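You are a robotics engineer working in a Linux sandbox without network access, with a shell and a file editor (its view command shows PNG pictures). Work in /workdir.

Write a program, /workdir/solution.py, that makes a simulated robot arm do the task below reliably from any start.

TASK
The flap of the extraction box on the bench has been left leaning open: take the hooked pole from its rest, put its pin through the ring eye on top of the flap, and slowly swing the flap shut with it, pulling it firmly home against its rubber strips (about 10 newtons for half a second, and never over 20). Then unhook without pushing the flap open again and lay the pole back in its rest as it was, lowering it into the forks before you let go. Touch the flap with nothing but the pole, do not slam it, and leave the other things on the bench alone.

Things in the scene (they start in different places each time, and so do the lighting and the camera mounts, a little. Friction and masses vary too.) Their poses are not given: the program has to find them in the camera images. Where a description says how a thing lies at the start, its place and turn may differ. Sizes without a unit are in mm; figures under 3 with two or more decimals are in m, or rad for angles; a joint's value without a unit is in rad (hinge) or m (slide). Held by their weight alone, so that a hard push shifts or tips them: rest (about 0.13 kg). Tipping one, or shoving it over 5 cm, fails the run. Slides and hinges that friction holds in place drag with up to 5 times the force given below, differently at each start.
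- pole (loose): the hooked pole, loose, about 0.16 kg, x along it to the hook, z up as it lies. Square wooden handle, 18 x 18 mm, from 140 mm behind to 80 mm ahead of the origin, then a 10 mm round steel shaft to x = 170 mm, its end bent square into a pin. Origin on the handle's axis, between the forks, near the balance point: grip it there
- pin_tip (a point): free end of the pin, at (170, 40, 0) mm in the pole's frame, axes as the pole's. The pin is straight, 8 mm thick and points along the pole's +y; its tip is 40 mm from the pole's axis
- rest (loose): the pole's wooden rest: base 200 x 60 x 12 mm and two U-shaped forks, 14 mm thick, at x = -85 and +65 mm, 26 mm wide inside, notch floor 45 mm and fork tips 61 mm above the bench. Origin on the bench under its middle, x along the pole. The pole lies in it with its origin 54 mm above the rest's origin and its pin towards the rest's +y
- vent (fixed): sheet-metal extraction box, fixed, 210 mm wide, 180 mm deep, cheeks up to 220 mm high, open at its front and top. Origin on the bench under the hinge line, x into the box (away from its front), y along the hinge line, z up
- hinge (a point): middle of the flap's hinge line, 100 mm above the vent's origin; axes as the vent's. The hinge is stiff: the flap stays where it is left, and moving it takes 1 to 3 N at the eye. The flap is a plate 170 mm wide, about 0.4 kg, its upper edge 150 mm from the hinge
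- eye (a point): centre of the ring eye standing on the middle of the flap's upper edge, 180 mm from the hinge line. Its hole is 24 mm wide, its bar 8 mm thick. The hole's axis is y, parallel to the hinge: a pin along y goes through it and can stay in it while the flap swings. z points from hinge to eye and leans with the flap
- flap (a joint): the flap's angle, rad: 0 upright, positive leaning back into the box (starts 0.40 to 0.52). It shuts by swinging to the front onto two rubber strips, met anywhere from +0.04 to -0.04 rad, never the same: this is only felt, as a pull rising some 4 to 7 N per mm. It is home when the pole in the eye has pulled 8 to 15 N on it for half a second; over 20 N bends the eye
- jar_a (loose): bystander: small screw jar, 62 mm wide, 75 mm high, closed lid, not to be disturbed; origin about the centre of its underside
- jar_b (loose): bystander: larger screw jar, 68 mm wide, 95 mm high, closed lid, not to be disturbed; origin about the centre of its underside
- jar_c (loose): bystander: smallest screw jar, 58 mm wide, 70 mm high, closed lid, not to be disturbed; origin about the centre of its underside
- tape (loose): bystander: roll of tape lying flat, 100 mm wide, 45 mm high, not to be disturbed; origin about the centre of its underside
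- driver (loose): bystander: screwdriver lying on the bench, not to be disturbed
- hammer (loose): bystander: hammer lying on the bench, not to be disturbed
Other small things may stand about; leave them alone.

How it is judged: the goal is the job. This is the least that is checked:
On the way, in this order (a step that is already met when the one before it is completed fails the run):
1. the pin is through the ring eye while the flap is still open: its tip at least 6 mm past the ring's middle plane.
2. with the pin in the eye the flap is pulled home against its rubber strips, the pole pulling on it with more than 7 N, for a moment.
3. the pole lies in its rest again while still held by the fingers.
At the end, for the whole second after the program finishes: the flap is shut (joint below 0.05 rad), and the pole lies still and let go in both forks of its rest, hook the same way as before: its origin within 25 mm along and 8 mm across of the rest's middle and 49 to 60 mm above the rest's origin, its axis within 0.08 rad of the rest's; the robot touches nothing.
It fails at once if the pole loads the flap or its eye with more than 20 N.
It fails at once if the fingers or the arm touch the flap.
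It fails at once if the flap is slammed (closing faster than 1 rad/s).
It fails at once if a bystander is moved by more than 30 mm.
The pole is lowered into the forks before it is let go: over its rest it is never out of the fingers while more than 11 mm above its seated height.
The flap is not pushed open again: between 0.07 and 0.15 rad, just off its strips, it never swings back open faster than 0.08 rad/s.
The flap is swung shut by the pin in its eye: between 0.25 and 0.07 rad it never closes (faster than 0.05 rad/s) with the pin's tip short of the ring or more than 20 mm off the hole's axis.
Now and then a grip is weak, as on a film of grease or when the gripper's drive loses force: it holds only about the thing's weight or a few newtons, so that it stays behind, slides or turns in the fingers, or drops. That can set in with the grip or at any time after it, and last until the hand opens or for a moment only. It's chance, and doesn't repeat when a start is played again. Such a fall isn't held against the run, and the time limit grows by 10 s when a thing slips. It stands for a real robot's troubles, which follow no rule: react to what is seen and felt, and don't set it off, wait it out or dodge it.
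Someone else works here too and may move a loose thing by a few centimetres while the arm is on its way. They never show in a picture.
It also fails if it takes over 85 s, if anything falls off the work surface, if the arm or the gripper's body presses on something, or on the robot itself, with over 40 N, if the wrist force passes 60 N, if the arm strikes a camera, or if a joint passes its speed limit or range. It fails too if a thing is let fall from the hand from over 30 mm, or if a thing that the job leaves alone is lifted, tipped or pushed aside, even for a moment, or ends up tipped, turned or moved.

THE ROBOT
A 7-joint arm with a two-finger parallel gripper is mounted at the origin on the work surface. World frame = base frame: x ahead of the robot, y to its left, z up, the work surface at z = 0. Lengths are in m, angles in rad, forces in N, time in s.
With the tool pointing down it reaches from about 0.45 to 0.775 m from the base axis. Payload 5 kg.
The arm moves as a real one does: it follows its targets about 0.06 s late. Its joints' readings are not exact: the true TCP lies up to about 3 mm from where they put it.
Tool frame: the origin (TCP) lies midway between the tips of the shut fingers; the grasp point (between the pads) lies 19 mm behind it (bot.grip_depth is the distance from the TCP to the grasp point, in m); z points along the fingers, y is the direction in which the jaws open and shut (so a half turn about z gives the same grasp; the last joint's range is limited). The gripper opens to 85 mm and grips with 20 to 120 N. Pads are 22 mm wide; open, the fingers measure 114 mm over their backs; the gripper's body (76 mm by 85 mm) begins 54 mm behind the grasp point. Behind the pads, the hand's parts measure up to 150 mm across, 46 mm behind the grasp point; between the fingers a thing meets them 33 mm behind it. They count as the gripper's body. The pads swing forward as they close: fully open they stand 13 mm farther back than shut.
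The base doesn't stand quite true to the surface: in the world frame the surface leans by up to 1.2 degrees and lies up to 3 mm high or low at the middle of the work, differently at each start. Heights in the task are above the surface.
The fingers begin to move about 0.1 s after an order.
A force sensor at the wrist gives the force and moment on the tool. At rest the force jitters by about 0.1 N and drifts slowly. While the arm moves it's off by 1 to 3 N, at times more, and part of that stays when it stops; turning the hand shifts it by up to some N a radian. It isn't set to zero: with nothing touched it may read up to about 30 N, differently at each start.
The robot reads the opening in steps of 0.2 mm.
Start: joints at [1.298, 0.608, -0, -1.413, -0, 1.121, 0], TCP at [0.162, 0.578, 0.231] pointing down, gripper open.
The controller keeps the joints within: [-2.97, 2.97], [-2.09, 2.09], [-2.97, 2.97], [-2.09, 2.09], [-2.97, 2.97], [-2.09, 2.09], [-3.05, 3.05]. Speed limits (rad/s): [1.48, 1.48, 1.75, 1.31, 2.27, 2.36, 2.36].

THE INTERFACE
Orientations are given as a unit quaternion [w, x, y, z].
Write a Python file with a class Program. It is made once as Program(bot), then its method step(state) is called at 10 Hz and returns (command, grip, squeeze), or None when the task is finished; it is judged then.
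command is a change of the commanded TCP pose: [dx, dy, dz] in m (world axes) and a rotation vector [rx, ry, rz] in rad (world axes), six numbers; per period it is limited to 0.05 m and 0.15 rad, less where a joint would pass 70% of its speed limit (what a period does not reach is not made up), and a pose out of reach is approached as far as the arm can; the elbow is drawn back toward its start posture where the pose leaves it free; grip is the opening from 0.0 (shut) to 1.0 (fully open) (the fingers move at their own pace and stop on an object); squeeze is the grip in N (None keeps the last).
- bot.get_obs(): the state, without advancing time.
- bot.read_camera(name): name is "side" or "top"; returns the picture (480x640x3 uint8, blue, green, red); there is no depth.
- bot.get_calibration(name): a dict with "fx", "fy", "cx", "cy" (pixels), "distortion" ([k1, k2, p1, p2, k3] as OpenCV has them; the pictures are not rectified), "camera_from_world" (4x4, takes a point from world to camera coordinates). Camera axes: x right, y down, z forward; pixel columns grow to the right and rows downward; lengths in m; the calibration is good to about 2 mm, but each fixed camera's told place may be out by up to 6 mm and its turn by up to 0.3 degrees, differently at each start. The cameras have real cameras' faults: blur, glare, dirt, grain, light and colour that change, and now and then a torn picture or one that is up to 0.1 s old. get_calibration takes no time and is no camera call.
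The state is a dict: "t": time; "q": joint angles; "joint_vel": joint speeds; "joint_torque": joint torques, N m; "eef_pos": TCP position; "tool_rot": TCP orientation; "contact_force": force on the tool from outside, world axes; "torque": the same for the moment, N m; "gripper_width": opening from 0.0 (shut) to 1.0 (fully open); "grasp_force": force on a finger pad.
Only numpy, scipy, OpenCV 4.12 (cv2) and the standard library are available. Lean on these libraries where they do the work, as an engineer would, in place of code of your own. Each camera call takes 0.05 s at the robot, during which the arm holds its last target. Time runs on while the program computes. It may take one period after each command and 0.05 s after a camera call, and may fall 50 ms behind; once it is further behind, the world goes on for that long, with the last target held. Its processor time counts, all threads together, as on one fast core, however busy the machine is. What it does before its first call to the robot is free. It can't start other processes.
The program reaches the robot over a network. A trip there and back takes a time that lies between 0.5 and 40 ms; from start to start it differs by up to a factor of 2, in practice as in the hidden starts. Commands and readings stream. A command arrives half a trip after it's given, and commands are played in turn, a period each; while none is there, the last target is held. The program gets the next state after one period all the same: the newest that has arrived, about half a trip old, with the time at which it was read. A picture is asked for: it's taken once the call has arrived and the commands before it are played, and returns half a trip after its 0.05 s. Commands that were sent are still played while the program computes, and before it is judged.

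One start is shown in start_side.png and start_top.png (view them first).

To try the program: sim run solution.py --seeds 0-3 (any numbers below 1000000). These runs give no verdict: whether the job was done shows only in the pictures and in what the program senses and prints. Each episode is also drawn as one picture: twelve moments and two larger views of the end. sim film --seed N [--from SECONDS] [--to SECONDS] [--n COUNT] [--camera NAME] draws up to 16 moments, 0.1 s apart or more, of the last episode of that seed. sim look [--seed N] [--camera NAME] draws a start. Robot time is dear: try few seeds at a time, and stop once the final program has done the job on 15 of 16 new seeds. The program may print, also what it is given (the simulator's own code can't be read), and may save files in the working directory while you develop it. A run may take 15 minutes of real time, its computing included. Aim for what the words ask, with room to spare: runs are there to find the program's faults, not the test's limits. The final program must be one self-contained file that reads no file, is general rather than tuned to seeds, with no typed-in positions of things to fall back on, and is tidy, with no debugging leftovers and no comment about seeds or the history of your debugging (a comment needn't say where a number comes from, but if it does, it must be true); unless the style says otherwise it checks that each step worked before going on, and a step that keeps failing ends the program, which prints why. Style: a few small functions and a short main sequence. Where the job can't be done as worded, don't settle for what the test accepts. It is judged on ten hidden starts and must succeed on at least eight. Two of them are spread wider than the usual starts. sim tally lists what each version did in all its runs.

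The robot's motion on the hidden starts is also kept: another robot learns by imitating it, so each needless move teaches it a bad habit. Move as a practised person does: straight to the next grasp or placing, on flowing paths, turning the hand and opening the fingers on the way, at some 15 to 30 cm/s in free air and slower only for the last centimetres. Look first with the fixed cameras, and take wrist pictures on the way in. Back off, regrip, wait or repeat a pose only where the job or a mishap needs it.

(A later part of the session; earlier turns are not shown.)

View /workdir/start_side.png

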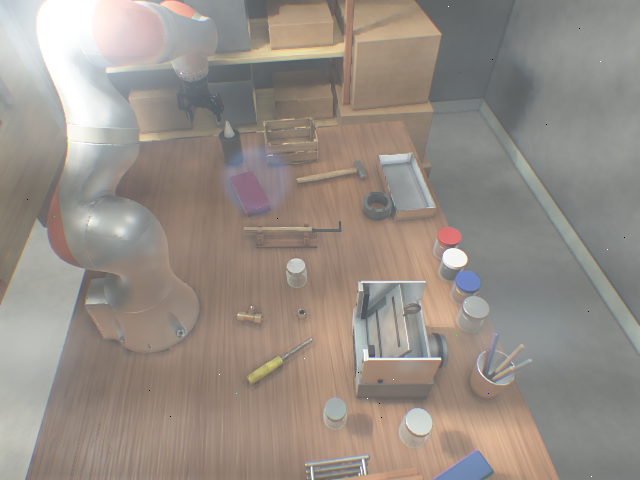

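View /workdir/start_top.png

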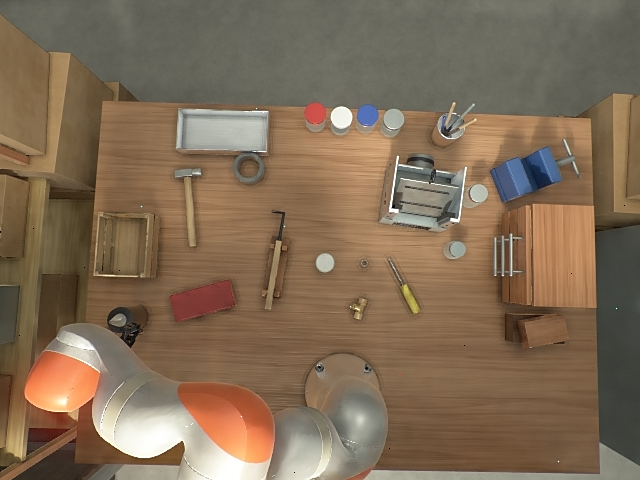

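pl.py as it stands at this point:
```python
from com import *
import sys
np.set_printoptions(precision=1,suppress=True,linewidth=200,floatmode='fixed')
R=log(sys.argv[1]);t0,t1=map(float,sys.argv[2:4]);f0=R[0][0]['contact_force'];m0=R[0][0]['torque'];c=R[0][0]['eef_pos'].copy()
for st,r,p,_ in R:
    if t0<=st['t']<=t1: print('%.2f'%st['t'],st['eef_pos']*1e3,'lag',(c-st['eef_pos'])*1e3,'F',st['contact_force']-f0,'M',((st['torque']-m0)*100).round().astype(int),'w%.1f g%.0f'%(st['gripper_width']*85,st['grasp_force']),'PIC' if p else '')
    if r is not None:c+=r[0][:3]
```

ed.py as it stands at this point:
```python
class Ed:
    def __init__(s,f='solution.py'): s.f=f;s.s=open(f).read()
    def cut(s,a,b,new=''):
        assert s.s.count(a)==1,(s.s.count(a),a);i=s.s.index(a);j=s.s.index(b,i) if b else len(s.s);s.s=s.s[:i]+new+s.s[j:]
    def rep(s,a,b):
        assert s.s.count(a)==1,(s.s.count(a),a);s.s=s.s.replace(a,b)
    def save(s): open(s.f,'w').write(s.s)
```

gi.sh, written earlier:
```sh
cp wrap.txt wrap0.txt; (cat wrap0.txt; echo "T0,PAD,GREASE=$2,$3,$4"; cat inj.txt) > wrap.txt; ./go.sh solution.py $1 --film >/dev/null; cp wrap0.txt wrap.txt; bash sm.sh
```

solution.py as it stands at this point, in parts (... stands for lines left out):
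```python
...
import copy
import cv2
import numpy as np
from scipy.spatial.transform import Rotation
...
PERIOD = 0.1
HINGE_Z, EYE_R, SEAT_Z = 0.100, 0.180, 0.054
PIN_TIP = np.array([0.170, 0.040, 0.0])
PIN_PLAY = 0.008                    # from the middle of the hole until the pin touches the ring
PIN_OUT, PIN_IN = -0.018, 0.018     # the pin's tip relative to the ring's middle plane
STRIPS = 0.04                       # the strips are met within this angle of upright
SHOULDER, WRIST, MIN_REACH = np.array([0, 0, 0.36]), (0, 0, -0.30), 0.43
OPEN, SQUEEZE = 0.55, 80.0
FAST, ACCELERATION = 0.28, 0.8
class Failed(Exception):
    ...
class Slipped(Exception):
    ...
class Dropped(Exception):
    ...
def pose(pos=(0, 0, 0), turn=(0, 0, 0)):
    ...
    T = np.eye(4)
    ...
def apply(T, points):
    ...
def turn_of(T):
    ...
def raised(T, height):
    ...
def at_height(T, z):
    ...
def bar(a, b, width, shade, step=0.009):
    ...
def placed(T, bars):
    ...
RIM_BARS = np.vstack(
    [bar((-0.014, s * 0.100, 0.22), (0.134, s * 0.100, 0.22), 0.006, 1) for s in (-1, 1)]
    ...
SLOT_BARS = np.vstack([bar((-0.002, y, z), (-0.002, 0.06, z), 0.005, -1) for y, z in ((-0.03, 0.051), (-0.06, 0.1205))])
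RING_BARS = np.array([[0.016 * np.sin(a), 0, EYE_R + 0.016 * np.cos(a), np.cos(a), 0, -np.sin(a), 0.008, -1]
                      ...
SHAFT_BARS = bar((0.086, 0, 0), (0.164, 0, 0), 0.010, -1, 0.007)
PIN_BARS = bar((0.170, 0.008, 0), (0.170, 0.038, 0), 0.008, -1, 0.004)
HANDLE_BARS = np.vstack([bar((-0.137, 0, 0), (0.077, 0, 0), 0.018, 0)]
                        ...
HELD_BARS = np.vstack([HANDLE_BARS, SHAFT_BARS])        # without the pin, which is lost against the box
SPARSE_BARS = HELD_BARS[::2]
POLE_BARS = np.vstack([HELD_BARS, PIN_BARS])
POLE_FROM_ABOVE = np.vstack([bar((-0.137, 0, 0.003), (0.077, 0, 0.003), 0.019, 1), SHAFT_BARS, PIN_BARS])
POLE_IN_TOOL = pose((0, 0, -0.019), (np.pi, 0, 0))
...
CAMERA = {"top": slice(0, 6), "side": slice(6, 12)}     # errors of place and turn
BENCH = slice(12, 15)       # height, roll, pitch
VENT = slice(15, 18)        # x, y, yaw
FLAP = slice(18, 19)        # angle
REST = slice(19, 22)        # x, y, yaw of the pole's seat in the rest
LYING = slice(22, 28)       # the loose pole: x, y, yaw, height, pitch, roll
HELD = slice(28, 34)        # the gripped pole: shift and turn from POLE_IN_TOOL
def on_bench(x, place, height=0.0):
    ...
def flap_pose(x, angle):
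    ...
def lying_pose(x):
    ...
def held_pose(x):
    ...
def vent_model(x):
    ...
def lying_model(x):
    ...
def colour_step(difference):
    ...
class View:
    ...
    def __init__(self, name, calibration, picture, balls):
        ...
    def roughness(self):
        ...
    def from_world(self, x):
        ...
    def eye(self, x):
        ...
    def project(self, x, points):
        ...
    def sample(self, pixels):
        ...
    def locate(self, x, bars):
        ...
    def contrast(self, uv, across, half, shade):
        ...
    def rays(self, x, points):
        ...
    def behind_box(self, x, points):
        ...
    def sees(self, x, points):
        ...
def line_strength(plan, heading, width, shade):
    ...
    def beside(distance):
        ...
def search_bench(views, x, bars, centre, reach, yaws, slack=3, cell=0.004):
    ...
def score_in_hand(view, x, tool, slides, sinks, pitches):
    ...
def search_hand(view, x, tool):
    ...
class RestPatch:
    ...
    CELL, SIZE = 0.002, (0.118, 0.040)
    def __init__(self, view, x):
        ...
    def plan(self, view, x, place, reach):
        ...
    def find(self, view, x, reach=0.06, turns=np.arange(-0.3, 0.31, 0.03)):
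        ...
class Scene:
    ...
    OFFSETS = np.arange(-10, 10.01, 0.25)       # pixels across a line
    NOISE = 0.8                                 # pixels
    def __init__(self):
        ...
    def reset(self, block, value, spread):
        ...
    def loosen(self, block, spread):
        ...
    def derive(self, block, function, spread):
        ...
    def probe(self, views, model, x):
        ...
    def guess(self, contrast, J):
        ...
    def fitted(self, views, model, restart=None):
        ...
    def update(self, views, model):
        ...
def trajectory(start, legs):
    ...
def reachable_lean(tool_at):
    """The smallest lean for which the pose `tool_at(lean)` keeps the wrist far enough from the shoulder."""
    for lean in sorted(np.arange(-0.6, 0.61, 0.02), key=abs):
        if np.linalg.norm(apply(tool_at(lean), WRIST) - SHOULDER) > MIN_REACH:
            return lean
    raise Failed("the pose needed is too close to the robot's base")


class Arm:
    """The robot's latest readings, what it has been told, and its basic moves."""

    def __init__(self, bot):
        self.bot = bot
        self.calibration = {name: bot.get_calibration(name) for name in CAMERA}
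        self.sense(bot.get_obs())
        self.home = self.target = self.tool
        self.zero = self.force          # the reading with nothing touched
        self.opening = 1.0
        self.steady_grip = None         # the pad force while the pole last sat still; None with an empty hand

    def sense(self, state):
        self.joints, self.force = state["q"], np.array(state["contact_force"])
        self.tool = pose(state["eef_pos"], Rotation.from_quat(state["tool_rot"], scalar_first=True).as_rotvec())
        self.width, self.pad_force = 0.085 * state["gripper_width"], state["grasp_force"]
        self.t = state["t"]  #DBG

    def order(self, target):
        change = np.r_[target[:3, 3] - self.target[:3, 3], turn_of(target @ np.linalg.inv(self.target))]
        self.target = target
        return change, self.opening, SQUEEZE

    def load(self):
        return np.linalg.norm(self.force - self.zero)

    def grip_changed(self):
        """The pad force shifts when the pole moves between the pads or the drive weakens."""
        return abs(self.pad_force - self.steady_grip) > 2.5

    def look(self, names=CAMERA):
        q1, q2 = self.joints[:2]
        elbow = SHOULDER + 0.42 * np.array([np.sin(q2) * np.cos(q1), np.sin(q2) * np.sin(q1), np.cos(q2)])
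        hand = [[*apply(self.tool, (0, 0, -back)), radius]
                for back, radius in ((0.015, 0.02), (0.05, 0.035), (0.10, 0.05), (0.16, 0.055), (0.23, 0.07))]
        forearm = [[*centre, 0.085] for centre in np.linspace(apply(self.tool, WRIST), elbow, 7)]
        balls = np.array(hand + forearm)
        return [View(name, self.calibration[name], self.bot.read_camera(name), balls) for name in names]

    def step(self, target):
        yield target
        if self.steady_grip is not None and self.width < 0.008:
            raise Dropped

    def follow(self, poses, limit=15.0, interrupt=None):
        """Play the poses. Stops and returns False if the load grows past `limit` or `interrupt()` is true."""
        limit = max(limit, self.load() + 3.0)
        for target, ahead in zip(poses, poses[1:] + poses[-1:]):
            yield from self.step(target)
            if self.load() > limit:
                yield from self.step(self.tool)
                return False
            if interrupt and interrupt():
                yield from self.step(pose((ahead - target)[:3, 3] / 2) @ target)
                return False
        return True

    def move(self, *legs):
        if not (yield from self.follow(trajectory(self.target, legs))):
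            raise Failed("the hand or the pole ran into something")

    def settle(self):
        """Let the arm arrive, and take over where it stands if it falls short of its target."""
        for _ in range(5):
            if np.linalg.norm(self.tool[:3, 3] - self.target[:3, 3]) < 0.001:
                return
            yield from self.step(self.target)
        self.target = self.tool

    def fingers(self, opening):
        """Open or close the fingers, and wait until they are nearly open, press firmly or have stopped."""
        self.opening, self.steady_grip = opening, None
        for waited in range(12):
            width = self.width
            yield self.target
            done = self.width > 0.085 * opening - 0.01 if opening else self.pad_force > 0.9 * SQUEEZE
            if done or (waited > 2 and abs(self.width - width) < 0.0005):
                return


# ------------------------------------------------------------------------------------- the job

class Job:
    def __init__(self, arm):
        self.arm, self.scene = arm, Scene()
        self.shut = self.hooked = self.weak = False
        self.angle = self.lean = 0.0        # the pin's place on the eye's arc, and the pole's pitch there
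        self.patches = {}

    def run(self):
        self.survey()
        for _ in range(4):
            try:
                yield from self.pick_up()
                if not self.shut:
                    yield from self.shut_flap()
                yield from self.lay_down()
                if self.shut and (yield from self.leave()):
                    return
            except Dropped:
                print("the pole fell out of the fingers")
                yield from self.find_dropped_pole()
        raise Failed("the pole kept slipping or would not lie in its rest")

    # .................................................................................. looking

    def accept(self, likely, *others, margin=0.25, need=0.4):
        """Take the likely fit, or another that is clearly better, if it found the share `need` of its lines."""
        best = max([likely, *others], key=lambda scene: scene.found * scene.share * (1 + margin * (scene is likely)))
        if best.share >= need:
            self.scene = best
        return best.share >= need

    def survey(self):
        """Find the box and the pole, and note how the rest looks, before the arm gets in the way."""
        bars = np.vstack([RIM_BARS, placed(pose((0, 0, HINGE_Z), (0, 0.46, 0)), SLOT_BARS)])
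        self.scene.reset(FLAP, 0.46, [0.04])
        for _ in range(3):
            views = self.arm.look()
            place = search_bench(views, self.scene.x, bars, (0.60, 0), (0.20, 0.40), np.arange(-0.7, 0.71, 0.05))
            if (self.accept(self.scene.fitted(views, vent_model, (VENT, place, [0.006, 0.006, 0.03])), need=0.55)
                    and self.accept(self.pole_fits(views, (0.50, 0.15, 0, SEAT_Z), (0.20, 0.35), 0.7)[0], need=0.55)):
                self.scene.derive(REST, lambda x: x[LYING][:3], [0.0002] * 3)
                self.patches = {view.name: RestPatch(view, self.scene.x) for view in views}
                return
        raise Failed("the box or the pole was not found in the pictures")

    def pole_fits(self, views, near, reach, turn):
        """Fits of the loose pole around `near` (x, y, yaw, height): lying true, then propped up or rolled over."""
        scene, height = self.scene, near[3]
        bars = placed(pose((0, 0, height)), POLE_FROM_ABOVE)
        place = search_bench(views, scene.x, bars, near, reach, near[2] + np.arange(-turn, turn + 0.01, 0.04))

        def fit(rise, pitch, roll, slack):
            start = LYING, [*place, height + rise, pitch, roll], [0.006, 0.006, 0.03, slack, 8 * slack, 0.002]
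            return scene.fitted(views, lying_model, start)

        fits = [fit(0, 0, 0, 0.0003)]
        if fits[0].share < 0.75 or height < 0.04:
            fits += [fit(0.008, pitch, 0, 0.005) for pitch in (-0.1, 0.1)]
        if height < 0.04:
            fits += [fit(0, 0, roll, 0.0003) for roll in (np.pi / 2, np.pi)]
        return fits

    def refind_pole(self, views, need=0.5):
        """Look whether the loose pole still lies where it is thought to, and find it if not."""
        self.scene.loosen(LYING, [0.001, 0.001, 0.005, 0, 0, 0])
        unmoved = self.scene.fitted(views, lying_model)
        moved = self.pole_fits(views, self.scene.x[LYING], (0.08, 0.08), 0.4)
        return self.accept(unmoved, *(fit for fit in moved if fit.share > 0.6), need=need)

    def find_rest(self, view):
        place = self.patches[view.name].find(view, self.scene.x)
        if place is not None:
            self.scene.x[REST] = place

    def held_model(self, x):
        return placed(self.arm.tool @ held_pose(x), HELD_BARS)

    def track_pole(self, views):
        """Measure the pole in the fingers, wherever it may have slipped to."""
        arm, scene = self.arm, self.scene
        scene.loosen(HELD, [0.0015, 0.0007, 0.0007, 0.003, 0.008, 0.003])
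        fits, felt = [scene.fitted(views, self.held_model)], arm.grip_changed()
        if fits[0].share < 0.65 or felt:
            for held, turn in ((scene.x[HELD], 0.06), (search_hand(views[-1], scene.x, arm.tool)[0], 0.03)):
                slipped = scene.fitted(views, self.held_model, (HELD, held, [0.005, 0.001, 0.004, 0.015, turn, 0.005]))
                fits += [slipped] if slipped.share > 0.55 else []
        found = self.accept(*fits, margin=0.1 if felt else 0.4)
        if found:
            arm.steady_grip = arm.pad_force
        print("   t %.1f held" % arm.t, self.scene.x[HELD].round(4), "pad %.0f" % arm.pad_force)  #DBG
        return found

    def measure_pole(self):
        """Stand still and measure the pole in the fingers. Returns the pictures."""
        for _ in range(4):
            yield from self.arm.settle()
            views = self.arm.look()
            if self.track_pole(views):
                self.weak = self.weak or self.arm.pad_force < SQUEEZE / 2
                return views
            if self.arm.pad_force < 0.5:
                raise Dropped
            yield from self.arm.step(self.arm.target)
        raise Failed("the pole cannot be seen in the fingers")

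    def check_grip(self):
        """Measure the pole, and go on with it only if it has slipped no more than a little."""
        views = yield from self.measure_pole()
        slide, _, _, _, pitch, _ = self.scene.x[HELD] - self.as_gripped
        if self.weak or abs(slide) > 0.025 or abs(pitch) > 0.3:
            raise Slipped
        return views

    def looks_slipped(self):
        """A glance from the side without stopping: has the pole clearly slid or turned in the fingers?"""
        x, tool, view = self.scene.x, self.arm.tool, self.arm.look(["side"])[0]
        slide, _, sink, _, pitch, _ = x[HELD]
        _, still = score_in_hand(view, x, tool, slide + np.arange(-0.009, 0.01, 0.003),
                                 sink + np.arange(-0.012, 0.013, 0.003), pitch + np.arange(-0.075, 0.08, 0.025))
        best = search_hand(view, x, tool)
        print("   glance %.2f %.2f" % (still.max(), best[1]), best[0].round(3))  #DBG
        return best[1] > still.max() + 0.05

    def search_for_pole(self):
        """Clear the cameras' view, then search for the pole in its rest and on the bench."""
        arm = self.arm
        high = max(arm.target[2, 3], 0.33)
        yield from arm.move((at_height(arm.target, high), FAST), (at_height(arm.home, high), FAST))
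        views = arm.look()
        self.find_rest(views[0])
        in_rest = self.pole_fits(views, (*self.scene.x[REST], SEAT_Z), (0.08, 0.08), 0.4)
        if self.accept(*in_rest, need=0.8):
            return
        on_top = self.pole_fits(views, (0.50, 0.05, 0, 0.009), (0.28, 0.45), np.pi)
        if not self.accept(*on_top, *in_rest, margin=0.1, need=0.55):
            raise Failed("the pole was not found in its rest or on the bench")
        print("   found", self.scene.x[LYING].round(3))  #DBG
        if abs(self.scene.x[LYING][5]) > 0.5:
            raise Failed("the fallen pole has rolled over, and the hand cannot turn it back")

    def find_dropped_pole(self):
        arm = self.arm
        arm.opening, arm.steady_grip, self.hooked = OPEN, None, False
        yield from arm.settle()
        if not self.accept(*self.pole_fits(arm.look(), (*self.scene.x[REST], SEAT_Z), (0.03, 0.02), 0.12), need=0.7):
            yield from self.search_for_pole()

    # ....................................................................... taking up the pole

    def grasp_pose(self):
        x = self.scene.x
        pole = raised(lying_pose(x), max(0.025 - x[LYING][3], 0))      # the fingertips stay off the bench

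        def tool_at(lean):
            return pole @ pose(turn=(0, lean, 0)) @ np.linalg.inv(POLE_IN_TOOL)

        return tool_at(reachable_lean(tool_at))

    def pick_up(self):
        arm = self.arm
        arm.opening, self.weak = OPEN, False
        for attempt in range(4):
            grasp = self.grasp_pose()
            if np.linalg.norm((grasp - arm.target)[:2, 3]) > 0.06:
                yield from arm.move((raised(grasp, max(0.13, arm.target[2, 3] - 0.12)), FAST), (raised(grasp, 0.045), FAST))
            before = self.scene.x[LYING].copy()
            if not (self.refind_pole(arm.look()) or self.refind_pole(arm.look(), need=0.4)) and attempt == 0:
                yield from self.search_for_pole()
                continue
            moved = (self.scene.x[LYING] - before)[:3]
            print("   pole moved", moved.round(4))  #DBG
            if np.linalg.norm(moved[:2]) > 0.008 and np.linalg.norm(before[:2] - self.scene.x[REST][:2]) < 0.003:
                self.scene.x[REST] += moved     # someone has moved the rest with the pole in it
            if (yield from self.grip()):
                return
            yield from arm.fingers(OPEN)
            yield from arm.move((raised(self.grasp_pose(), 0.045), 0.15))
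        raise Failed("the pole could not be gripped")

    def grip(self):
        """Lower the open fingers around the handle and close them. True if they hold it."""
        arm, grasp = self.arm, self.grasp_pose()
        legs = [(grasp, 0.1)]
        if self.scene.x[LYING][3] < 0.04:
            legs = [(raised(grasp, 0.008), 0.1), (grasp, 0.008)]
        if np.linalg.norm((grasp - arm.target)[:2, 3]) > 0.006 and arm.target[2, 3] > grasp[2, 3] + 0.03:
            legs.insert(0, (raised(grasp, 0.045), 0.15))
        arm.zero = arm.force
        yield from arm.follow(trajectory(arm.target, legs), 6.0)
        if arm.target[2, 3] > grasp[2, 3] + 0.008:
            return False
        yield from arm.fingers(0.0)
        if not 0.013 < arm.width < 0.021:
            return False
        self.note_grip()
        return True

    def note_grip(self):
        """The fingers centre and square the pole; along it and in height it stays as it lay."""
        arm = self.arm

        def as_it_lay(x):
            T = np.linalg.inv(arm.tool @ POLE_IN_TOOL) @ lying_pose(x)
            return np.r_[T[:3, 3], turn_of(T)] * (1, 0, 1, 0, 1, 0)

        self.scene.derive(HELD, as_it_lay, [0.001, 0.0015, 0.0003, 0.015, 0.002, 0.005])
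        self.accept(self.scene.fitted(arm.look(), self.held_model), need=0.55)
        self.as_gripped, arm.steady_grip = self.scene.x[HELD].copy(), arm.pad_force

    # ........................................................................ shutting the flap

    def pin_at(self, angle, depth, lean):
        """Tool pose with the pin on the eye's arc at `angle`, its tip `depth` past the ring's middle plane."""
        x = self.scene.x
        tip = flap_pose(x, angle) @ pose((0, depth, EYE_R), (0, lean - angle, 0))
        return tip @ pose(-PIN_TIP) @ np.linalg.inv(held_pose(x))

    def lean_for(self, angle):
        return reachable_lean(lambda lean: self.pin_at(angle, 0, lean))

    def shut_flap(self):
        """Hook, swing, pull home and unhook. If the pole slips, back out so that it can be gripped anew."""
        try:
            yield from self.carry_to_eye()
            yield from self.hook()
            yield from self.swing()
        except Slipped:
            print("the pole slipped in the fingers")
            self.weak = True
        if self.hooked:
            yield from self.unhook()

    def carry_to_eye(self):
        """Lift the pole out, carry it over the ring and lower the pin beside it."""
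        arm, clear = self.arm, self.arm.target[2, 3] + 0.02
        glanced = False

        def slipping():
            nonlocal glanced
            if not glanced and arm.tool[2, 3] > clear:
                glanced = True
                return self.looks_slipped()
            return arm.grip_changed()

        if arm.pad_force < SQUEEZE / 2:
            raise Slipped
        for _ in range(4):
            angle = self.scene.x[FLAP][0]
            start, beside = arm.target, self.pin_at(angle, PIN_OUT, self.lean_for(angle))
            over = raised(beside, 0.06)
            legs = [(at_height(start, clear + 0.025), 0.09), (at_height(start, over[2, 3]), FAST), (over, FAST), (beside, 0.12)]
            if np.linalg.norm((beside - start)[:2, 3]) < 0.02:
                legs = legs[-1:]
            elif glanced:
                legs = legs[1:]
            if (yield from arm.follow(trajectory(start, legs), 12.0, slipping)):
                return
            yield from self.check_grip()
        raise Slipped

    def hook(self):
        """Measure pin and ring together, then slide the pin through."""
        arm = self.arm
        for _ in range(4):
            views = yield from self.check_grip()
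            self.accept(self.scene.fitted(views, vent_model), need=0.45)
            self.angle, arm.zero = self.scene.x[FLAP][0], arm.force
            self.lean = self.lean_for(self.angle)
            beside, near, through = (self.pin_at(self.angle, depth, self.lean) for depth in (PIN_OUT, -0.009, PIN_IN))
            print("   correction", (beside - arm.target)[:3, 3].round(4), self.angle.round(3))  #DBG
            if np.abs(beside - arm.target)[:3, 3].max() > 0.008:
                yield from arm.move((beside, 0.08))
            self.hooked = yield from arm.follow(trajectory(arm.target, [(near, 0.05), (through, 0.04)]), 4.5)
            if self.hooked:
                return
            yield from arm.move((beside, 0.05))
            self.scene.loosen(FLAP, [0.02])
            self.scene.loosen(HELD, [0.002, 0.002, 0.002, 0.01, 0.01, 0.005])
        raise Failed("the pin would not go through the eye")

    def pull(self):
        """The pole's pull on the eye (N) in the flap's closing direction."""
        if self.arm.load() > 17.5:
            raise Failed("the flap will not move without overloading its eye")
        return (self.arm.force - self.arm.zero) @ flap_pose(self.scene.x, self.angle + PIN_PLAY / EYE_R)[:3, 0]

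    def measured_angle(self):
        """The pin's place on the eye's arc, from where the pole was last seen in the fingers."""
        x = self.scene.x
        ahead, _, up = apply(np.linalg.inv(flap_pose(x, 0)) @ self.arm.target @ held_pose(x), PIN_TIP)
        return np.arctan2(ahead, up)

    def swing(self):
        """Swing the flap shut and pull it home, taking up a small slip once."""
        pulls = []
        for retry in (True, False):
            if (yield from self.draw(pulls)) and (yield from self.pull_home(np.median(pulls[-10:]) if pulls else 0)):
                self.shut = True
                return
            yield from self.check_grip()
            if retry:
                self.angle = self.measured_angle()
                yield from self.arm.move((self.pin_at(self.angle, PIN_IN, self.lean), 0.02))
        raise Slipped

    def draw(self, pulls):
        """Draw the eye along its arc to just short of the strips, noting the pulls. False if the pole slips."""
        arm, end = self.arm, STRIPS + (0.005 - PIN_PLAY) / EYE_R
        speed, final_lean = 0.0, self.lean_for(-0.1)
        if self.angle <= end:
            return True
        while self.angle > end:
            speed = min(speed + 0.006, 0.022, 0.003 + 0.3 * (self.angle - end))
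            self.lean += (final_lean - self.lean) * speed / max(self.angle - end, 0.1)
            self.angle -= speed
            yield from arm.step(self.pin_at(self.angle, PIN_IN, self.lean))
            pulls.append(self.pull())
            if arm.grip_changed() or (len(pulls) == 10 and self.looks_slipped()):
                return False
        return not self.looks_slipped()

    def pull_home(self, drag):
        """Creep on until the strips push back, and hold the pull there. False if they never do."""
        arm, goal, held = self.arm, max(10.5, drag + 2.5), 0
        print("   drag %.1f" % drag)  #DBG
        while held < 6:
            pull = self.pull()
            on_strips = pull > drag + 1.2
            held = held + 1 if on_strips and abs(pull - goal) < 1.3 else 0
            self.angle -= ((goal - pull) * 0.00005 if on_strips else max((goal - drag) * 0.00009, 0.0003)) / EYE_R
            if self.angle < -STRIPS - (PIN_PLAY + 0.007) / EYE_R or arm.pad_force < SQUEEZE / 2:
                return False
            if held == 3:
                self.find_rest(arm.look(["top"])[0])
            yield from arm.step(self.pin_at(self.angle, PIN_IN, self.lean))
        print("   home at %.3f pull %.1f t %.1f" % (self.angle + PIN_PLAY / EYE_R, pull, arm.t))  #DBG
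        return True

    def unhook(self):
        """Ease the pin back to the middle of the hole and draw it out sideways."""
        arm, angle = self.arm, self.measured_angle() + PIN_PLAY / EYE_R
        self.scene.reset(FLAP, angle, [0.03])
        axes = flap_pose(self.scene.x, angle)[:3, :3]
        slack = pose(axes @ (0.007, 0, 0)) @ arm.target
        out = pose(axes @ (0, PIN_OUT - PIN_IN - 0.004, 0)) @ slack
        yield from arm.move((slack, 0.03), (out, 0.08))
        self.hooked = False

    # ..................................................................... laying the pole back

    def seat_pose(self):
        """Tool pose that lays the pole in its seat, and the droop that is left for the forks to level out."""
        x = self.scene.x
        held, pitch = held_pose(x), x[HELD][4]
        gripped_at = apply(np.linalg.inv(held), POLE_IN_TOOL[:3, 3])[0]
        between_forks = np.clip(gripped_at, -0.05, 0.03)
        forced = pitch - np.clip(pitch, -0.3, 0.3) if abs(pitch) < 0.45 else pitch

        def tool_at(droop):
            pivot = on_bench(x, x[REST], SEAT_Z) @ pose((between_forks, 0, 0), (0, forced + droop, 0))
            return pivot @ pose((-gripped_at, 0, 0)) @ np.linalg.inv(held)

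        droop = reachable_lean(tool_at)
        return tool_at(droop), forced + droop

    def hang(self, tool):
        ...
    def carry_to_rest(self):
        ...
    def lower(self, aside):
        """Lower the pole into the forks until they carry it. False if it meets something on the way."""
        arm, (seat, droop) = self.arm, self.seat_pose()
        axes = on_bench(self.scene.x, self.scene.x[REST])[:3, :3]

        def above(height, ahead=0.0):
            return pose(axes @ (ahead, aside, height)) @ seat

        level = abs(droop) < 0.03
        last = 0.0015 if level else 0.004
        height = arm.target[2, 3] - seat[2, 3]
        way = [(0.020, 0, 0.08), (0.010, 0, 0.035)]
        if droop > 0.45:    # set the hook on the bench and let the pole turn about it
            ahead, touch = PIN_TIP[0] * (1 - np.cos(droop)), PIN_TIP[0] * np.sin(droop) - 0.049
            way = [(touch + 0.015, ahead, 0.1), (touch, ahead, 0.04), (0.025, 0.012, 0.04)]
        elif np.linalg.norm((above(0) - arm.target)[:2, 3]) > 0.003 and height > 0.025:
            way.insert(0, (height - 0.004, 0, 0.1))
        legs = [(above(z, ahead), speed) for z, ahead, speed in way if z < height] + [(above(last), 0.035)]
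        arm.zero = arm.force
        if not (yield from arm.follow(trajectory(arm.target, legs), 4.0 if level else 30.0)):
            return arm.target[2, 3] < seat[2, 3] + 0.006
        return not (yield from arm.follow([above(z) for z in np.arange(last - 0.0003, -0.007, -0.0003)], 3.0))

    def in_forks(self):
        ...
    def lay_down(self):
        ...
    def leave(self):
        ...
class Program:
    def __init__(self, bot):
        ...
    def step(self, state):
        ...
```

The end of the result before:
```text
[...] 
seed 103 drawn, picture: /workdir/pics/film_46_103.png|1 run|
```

```bash
cd /workdir; sim film --seed 103 --from 26.4 --to 29.4 --n 16 --camera side; python3 pl.py 103 11 28.5 | awk 'NR%4==0 || NR>150'| cut -c1-120
```

```text
picture: /workdir/pics/part_1_103.png
11.30 [334.5 -89.7 283.1] lag [-2.0 -0.3  0.4] F [ 3.3  0.3 -1.7] M [-21 -64   0] w17.9 g78 
11.70 [328.8 -90.8 284.1] lag [-0.6 -0.1  0.0] F [ 2.8  0.4 -2.1] M [-20 -63   1] w17.9 g78 PIC
12.18 [326.1 -91.3 284.2] lag [-0.7 -0.1  0.0] F [ 2.7  0.2 -2.1] M [-21 -62   0] w17.9 g78 
12.57 [323.4 -91.7 284.2] lag [-0.7 -0.1 -0.0] F [ 3.0  0.2 -1.7] M [-22 -62  -1] w17.9 g78 
12.97 [320.9 -92.2 284.1] lag [-0.8 -0.1 -0.0] F [ 5.1  1.0 -2.7] M [  -5 -105    0] w17.9 g78 
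13.38 [319.6 -92.5 284.1] lag [-0.6 -0.0 -0.0] F [ 5.6  1.6 -2.4] M [  -3 -109    0] w17.9 g78 
13.78 [318.6 -92.7 284.0] lag [-0.5 -0.0 -0.0] F [ 4.9  0.8 -2.3] M [ -6 -99   2] w17.9 g78 
14.18 [317.5 -92.9 284.0] lag [-0.6 -0.1 -0.0] F [ 4.7  0.9 -2.6] M [ -6 -97   1] w17.9 g78 
14.57 [316.3 -93.1 283.9] lag [-0.5 -0.1 -0.0] F [ 4.9  0.6 -2.3] M [ -8 -97   0] w17.9 g78 
14.97 [315.1 -93.3 283.9] lag [-0.5 -0.1 -0.0] F [ 4.5  0.5 -2.4] M [ -9 -92   0] w17.9 g78 
15.38 [314.0 -93.5 283.8] lag [-0.5 -0.1 -0.0] F [ 4.2  0.7 -2.4] M [ -8 -90  -1] w17.9 g78 
15.78 [312.7 -93.7 283.7] lag [-0.6 -0.1 -0.0] F [ 5.0  0.7 -2.3] M [ -8 -96   1] w17.9 g78 
16.18 [311.6 -93.9 283.6] lag [-0.5 -0.1 -0.0] F [ 4.4  0.9 -2.2] M [-10 -87   1] w17.9 g78 
16.57 [310.4 -94.2 283.5] lag [-0.5 -0.0 -0.0] F [ 4.5  0.5 -1.8] M [-11 -92   1] w17.9 g78 
16.98 [309.3 -94.4 283.4] lag [-0.6 -0.1 -0.0] F [ 5.0  1.0 -2.0] M [  -7 -102   -1] w17.9 g78 
17.38 [308.2 -94.6 283.3] lag [-0.6 -0.1 -0.0] F [ 5.0  0.9 -2.1] M [  -5 -100    2] w17.9 g78 
17.77 [307.2 -94.7 283.2] lag [-0.6 -0.1 -0.0] F [ 5.1  1.1 -1.8] M [  -5 -104    2] w17.9 g78 
18.18 [306.1 -94.9 283.1] lag [-0.5 -0.0 -0.0] F [ 5.1  1.4 -1.8] M [  -4 -104    1] w17.9 g78 
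18.57 [305.2 -95.1 282.9] lag [-0.6 -0.1 -0.0] F [ 5.4  0.8 -1.7] M [  -5 -105    2] w17.9 g78 
18.98 [304.1 -95.3 282.8] lag [-0.6 -0.0 -0.0] F [ 5.2  1.2 -1.8] M [  -5 -106   -1] w17.9 g78 
19.52 [303.2 -95.4 282.9] lag [-0.4  0.1  0.5] F [ 5.2  1.1 -1.6] M [  -3 -113    1] w17.9 g78 
19.93 [303.2 -94.8 286.4] lag [-0.3  0.1  0.6] F [ 4.3  0.4 -1.6] M [-19 -87  -2] w17.9 g78 
20.32 [302.9 -94.5 288.6] lag [-0.8 -0.0 -0.0] F [ 9.5  1.6 -2.8] M [  14 -200   -8] w17.9 g78 
20.80 [302.5 -94.6 288.6] lag [-0.7 -0.0 -0.0] F [ 7.8  1.6 -2.5] M [   7 -166   -2] w17.9 g78 
21.20 [301.8 -94.7 288.6] lag [-0.6 -0.0 -0.0] F [ 6.7  1.0 -2.4] M [  -2 -136    0] w17.9 g78 
21.60 [301.0 -94.8 288.6] lag [-0.6 -0.0 -0.0] F [ 6.0  0.7 -2.9] M [  -3 -125   -1] w17.9 g78 
22.00 [300.2 -95.0 288.5] lag [-0.6 -0.1 -0.0] F [ 5.8  0.9 -2.4] M [  -1 -129   -3] w17.9 g78 
22.40 [299.1 -95.2 288.4] lag [-0.6 -0.1 -0.0] F [ 4.7  0.6 -2.1] M [  -5 -108   -1] w17.9 g78 
22.80 [298.0 -95.4 288.4] lag [-0.6 -0.1 -0.0] F [ 5.0  1.0 -2.1] M [  -7 -107    0] w17.9 g78 
23.20 [296.9 -95.6 288.3] lag [-0.6 -0.1 -0.0] F [ 5.4  1.2 -2.7] M [  -3 -112    0] w17.9 g78 
23.60 [295.9 -95.8 288.2] lag [-0.6 -0.1 -0.0] F [ 5.0  1.2 -2.5] M [  -6 -106    0] w17.9 g78 
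24.00 [294.8 -96.0 288.1] lag [-0.6 -0.0 -0.0] F [ 4.4  1.0 -2.1] M [  -7 -102    0] w17.9 g78 
24.40 [293.7 -96.2 288.0] lag [-0.6 -0.0 -0.0] F [ 4.2  1.0 -2.5] M [ -7 -99  -1] w17.9 g78 
24.80 [292.5 -96.4 287.9] lag [-0.6 -0.1 -0.0] F [ 4.6  1.0 -2.3] M [ -8 -99   0] w17.9 g78 
25.20 [291.3 -96.6 287.8] lag [-0.5 -0.1 -0.0] F [ 4.1  1.0 -1.8] M [-10 -97   1] w17.9 g78 
25.60 [290.1 -96.8 287.7] lag [-0.5 -0.1 -0.0] F [ 4.5  1.3 -1.6] M [ -7 -98   3] w17.9 g78 
26.00 [289.0 -97.0 287.5] lag [-0.6 -0.0 -0.0] F [ 4.2  1.5 -1.9] M [ -7 -96   2] w17.9 g78 
26.30 [288.1 -97.2 287.4] lag [-0.5 -0.1 -0.0] F [ 4.4  1.5 -1.9] M [ -6 -95   2] w17.9 g78 
26.40 [287.8 -97.2 287.4] lag [-0.6 -0.1 -0.0] F [ 4.5  1.3 -1.9] M [ -7 -96   1] w17.9 g78 
26.50 [287.5 -97.3 287.3] lag [-0.6 -0.0 -0.0] F [ 4.6  1.3 -1.9] M [ -8 -99   2] w17.9 g78 
26.60 [287.2 -97.3 287.3] lag [-0.5 -0.0 -0.0] F [ 4.7  1.2 -1.9] M [  -7 -101    0] w17.9 g78 PIC
26.85 [287.5 -97.2 287.3] lag [ 1.4  0.2 -0.0] F [ 0.0 -0.4 -1.7] M [-29 -12   4] w17.9 g78 
26.95 [290.0 -97.2 287.2] lag [ 2.7 -0.5  0.0] F [-0.1  0.6 -1.8] M [-25  -3   6] w17.9 g78 
27.05 [293.3 -99.0 287.2] lag [ 1.4 -3.3  0.0] F [ 0.3  1.2 -2.1] M [-18  -2   8] w17.9 g78 
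27.15 [ 295.1 -104.4  287.1] lag [ 0.9 -5.3  0.0] F [ 0.3  0.8 -1.5] M [-25   0   6] w17.9 g78 
27.25 [ 296.5 -111.8  287.1] lag [ 1.0 -5.3  0.0] F [-0.3 -0.5 -1.4] M [-28   1   7] w17.9 g78 
27.35 [ 297.8 -119.3  287.1] lag [ 1.0 -5.3  0.0] F [ 1.1  0.8 -1.9] M [-27  -4  13] w17.9 g78 
27.45 [ 299.2 -126.7  287.0] lag [ 0.9 -5.3  0.0] F [ 0.3  1.0 -1.8] M [-21 -10  10] w17.9 g78 
27.55 [ 300.3 -133.0  287.0] lag [ 0.4 -2.5  0.0] F [-0.4 -0.1 -2.7] M [-28  -6   7] w17.9 g78 
27.65 [ 300.7 -135.4  288.1] lag [ 0.1 -0.1  2.9] F [-0.4 -0.3 -1.6] M [-34   5   5] w17.9 g78 
27.75 [ 300.7 -135.4  294.5] lag [ 0.1 -0.0  8.5] F [ 1.8 -0.1 -4.2] M [-21 -34   9] w17.9 g78 
27.85 [ 300.7 -135.4  308.3] lag [ 0.1 -0.0 13.4] F [ 0.0  0.3 -1.8] M [-31   4   8] w17.9 g78 
27.95 [ 300.9 -135.5  327.5] lag [-0.1  0.0 14.2] F [-0.8  0.0 -1.5] M [-32   6   6] w17.7 g78 
28.05 [ 300.9 -135.5  347.5] lag [-0.1  0.0 14.1] F [-0.6 -1.2 -1.5] M [-33   5   6] w17.7 g78 
28.15 [ 300.9 -135.5  367.4] lag [-0.1  0.0 14.1] F [-0.0 -0.5 -0.2] M [-33   5   5] w17.7 g78 
28.25 [ 300.9 -135.5  387.3] lag [-0.1  0.0 14.1] F [-0.5 -0.0  0.5] M [-31   5   6] w17.7 g0 
28.35 [ 301.0 -135.2  407.4] lag [ 0.1  0.7 14.4] F [ 0.9 -1.2 -1.5] M [-33   6   9] w17.7 g0 
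28.45 [ 301.5 -133.2  427.7] lag [ 0.7  3.3 14.4] F [ 0.1 -0.5 -2.0] M [-36   6   8] w8.2 g0
```

View /workdir/pics/part_1_103.png

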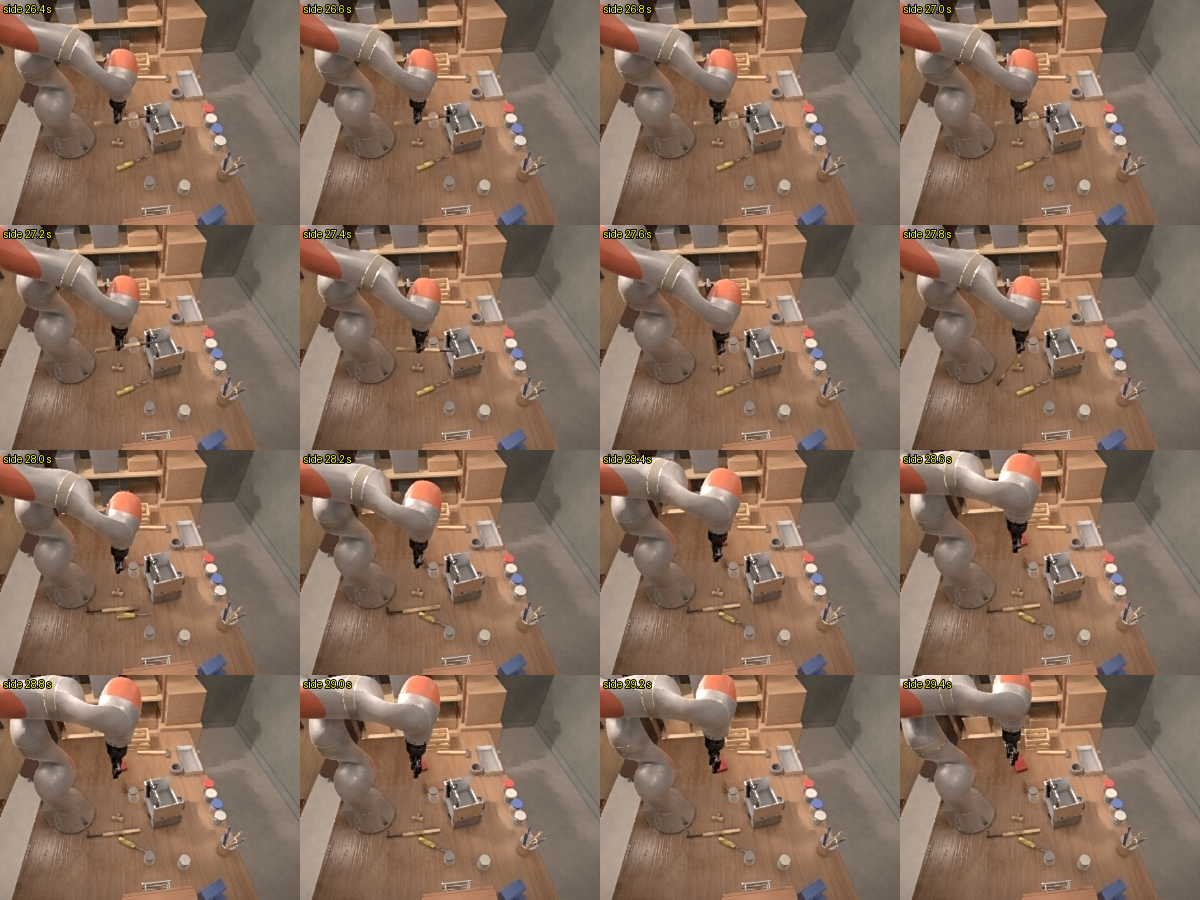

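```bash
cd /workdir; python3 - <<'E'
from ed import Ed
e=Ed()
e.cut('''        slack = pose(axes @ (0.007''','    # ..................................................................... laying','''        legs = [(pose(axes @ (0.007, 0, 0)) @ arm.target, 0.03)]
        if self.weak:
            yield from arm.move(*legs)
            yield from self.let_hang(axes[:, 1])
            legs = [(arm.target, 0.03)]
        yield from arm.move(*legs, (pose(axes @ (0, PIN_OUT - PIN_IN - 0.004, 0)) @ legs[0][0], 0.08))
        self.hooked = False

    def let_hang(self, axis):
        """Raise the hand around the pin, so that a weakly held pole does not swing down once it is unhooked."""
        arm, x = self.arm, self.scene.x
        start = arm.target
        spoke = apply(start, POLE_IN_TOOL[:3, 3]) - apply(start @ held_pose(x), (PIN_TIP[0], 0, 0))
        turns = np.linspace(0, min(1.0 - x[HELD][4], 1.25 - self.lean), 8)[1:]
        arc = [(pose(apply(pose(turn=turn * axis), spoke) - spoke) @ start, 0.1) for turn in turns]
        if not (yield from arm.follow(trajectory(start, arc), 3.0)):
            yield from arm.move((start, 0.1))       # it resists: the grip is firm again
        yield from self.measure_pole()

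''')
e.rep('''        held, pitch = held_pose(x), x[HELD][4]
        gripped_at = apply(np.linalg.inv(held), POLE_IN_TOOL[:3, 3])[0]
''','''        held, pitch, gripped_at = held_pose(x), x[HELD][4], self.gripped_at()
''')
e.rep('''    def seat_pose(self):''','''    def gripped_at(self):
        return apply(np.linalg.inv(held_pose(self.scene.x)), POLE_IN_TOOL[:3, 3])[0]

    def seat_pose(self):''')
e.rep('''            ahead, touch = PIN_TIP[0] * (1 - np.cos(droop)), PIN_TIP[0] * np.sin(droop) - 0.049
''','''            length = PIN_TIP[0] - self.gripped_at()
            ahead, touch = length * (1 - np.cos(droop)), length * np.sin(droop) - 0.049
''')
e.rep('fits[0].share < 0.65 or felt','fits[0].share < 0.65 or felt or self.weak')
e.save()
E
sed -i "s/if s.k%5==0: print/if s.k%20==5: print/" inj.txt; bash gi.sh 103 4.0 3 1; bash gi.sh 104 4.5 2.5 0;  bash gi.sh 105 1.6 0 0; bash gi.sh 106 13 3 1
```

```text
seed 103: ran (56.93 s, 2.95 s cpu)| {'wrist_N': 14.18, 'joint_speed': 0.7}| v0.89| l0.92| l0.91| l0.91| pole moved [ 0.0006 -0. -0.0005]| h0.90| glance 0.71 0.71 [ 0. 0.002 0.004 -0. -0.01 -0. ]| h0.89| t 8.1 held [-0.0007 0.0022 -0.0001 -0. 0.0001 0.0013] pad 78| v0.85| correction [ 0.0003 -0.0005 -0. ] 0.49| inj9:13.4; glance 0.61 0.62 [-0.006 0.002 0. 0. 0.02 0. ]| inj11:3.1; glance 0.58 0.50 [-0.003 0.002 0. 0. 0.05 0. ]| drag 3.6| inj13:2.8;inj15:2.5;inj17:2.8;inj19:2.9;h0.50| h0.80| h0.42| t 19.9 held [ 0.0126 0.0018 -0.0015 0.0001 -0.0376 0.0008] pad 78| drag 3.6| moved [-0.0001 0.0032 -0.0063]| inj22:3.9;inj24:3.0;inj26:2.6;inj28:2.7;h0.50| h0.79| h0.80| t 28.0 held [ 0.0291 0.0015 -0.0031 0.0004 -0.0744 -0.0009] pad 78| the pole slipped in the fingers| inj30:2.6;inj32:2.5;h0.73| h0.82| h0.77| t 32.4 held [ 0.0276 0.0009 -0.0055 -0.0001 -0.0791 0.0022] pad 78| the pole fell out of the fingers| l0.40| l0.45| l0.43| moved [-0.0001 0.0001 0.0049]| l0.19| l0.23| l0.24| l0.84| l0.88| l0.88| l0.79| l0.72| found [ 0.266 -0.187 3.075 0.01 0.042 -0. ]| l0.83| l0.79|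 l0.77| l0.86| l0.79| l0.63| pole moved [ 0.0002 0. -0.0032]| l0.84| l0.83| l0.82| l0.85| l0.74| l0.63| pole moved [-0. -0.0001 -0.0031]| l0.85| l0.82| l0.85| l0.85| l0.75| l0.66| pole moved [-0.0001 -0.0002 -0.0001]| l0.86| l0.83| l0.85| l0.87| l0.74| l0.65| pole moved [-0. -0.0001 -0.0001]| stopped: the pole could not be gripped

seed 103 drawn, picture: /workdir/pics/film_47_103.png|1 run|
seed 104: ran (46.82 s, 1.01 s cpu)| {'wrist_N': 12.51, 'joint_speed': 0.42}| v0.92| l0.95| l0.94| l0.94| pole moved [-0.0002 0.0001 -0.0021]| h0.96| glance 0.87 0.87 [-0.003 0.001 0.004 0. 0.02 0. ]| h0.79| t 8.0 held [-0.0001 0.0005 -0. -0. 0.0038 -0.0033] pad 78| v0.90| correction [-0.0002 0. 0.0004] 0.476| h0.81| h0.66| h0.67| t 9.4 held [ 0.0002 0.0005 -0.0003 0. 0.0056 -0.0034] pad 14| the pole slipped in the fingers| inj10:14.2;inj12:2.7;h0.08| h0.24| h0.89| t 11.9 held [-4.700e-03 7.000e-04 -9.500e-03 5.100e-03 9.635e-01 1.100e-03] pad 3| inj14:2.5;inj16:4.6;h0.20| h0.80| h0.82| t 16.1 held [-1.5100e-02 1.0000e-03 -3.9000e-03 3.9000e-03 1.1162e+00 7.0000e-04] pad 2| moved [ 0.0431 0.0136 -0.1343]| inj18:2.1;the pole fell out of the fingers| l0.58| l0.59| l0.57| l0.53| l0.90| l0.56| l0.89| l0.61| l0.74| l0.63| pole moved [ 0. 0.0002 -0.0005]| h0.88| glance 0.88 0.88 [ 0. -0. 0.004 -0. -0.13 -0. ]| h0.77| t 30.7 held [-0.0006 -0.0004 -0.0009 -0.0008 -0.1295 0.002 ] pad 78| v0.90| correction [-0.0033 0.0007 0.0024] 0.478| glance 0.65 0.62 [-0.003 -0. -0. -0. -0.13 -0. ]| glance 0.80 0.76 [ 0. -0. 0. -0. -0.13 -0. ]| drag 6.2| home at -0.014 pull 10.4 t 39.0| h0.94| t 42.7 held [-0.0011 -0.0006 -0.0013 -0.0009 -0.1294 0.002 ] pad 78| moved [0.0526 0.0035 0.0461]| seated at 0.0014 load 7.4| v0.81| l0.88| l0.88| end [ 0.0004 0.0006 0. -0.0087 0.0085]

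seed 104 drawn, picture: /workdir/pics/film_48_104.png|1 run|
seed 105: ran (27.21 s, 2.47 s cpu)| {'wrist_N': 36.97, 'joint_speed': 0.48}| v0.85| l0.92| l0.85| l0.84| pole moved [0.0001 0. 0.0013]| h0.89| glance 0.76 0.76 [0.003 0.001 0.004 0. 0.02 0. ]| h0.19| h0.89| h0.94| t 6.8 held [-0.0011 0.001 -0.0235 0. 0.0171 0.0004] pad 16| the pole slipped in the fingers| inj7:15.9;the pole fell out of the fingers| l0.29| l0.25| l0.25| moved [0.0037 0.0273 0.1377]| l0.58| l0.77| l0.53| l0.54| l0.63| l0.58| l0.63| l0.55| found [ 0.461 0.215 0.402 0.037 -0.166 0. ]| l0.70| l0.60| l0.64| l0.63| l0.62| l0.60| pole moved [-0.0006 -0.0005 0.0003]| h0.85| glance 0.68 0.65 [-0.003 -0.001 -0. -0. -0.01 -0. ]| h0.63| h0.67| h0.68| t 21.3 held [-0.0033 -0.001 -0.0002 -0.0001 0.0049 -0.0015] pad 78| v0.85| correction [ 0.002 -0.0007 -0.0003] 0.473| h0.62| h0.66| h0.62| t 22.5 held [-0.0034 -0.0019 0.0004 -0.0001 0.0107 -0.006 ] pad 78| v0.86| correction [ 0.0005 0.001 -0.0007] 0.473| glance 0.65 0.58 [-0.006 -0.002 0. 0. 0.02 0. ]| stopped: the flap will not move without overloading its eye

seed 105 drawn, picture: /workdir/pics/film_49_105.png|1 run|
seed 106: ran (23.79 s, 0.75 s cpu)| {'wrist_N': 12.91, 'joint_speed': 0.32}| v0.86| l0.91| l0.91| l0.92| pole moved [-0.0001 -0.0002 0.0022]| h0.93| glance 0.88 0.88 [ 0. -0. 0.008 -0. -0.01 -0. ]| h0.76| t 8.3 held [ 0.0008 -0.0002 0.0004 -0.0002 0.0035 -0.0031] pad 78| v0.86| correction [-0.0003 0. -0.0011] 0.441| glance 0.77 0.73 [ 0. -0. 0. 0. 0.02 0. ]| glance 0.82 0.72 [ 0. -0. 0. -0. -0.01 -0. ]| drag 6.1| moved [ 0.0004 -0.0003 -0.0025]| home at 0.032 pull 10.0 t 14.3| inj18:17.1;h0.13| h0.35| h0.86| t 18.6 held [-0.0035 -0.0005 0.001 -0.0012 0.3747 -0.0008] pad 78| moved [-0.0004 -0.0006 -0.0023]| inj20:2.6; seated at 0.0016 load 6.9| v0.82| l0.91| l0.90| end [ 0.0037 -0.0002 0. -0.0044 0.0447]

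seed 106 drawn, picture: /workdir/pics/film_50_106.png|1 run|
```

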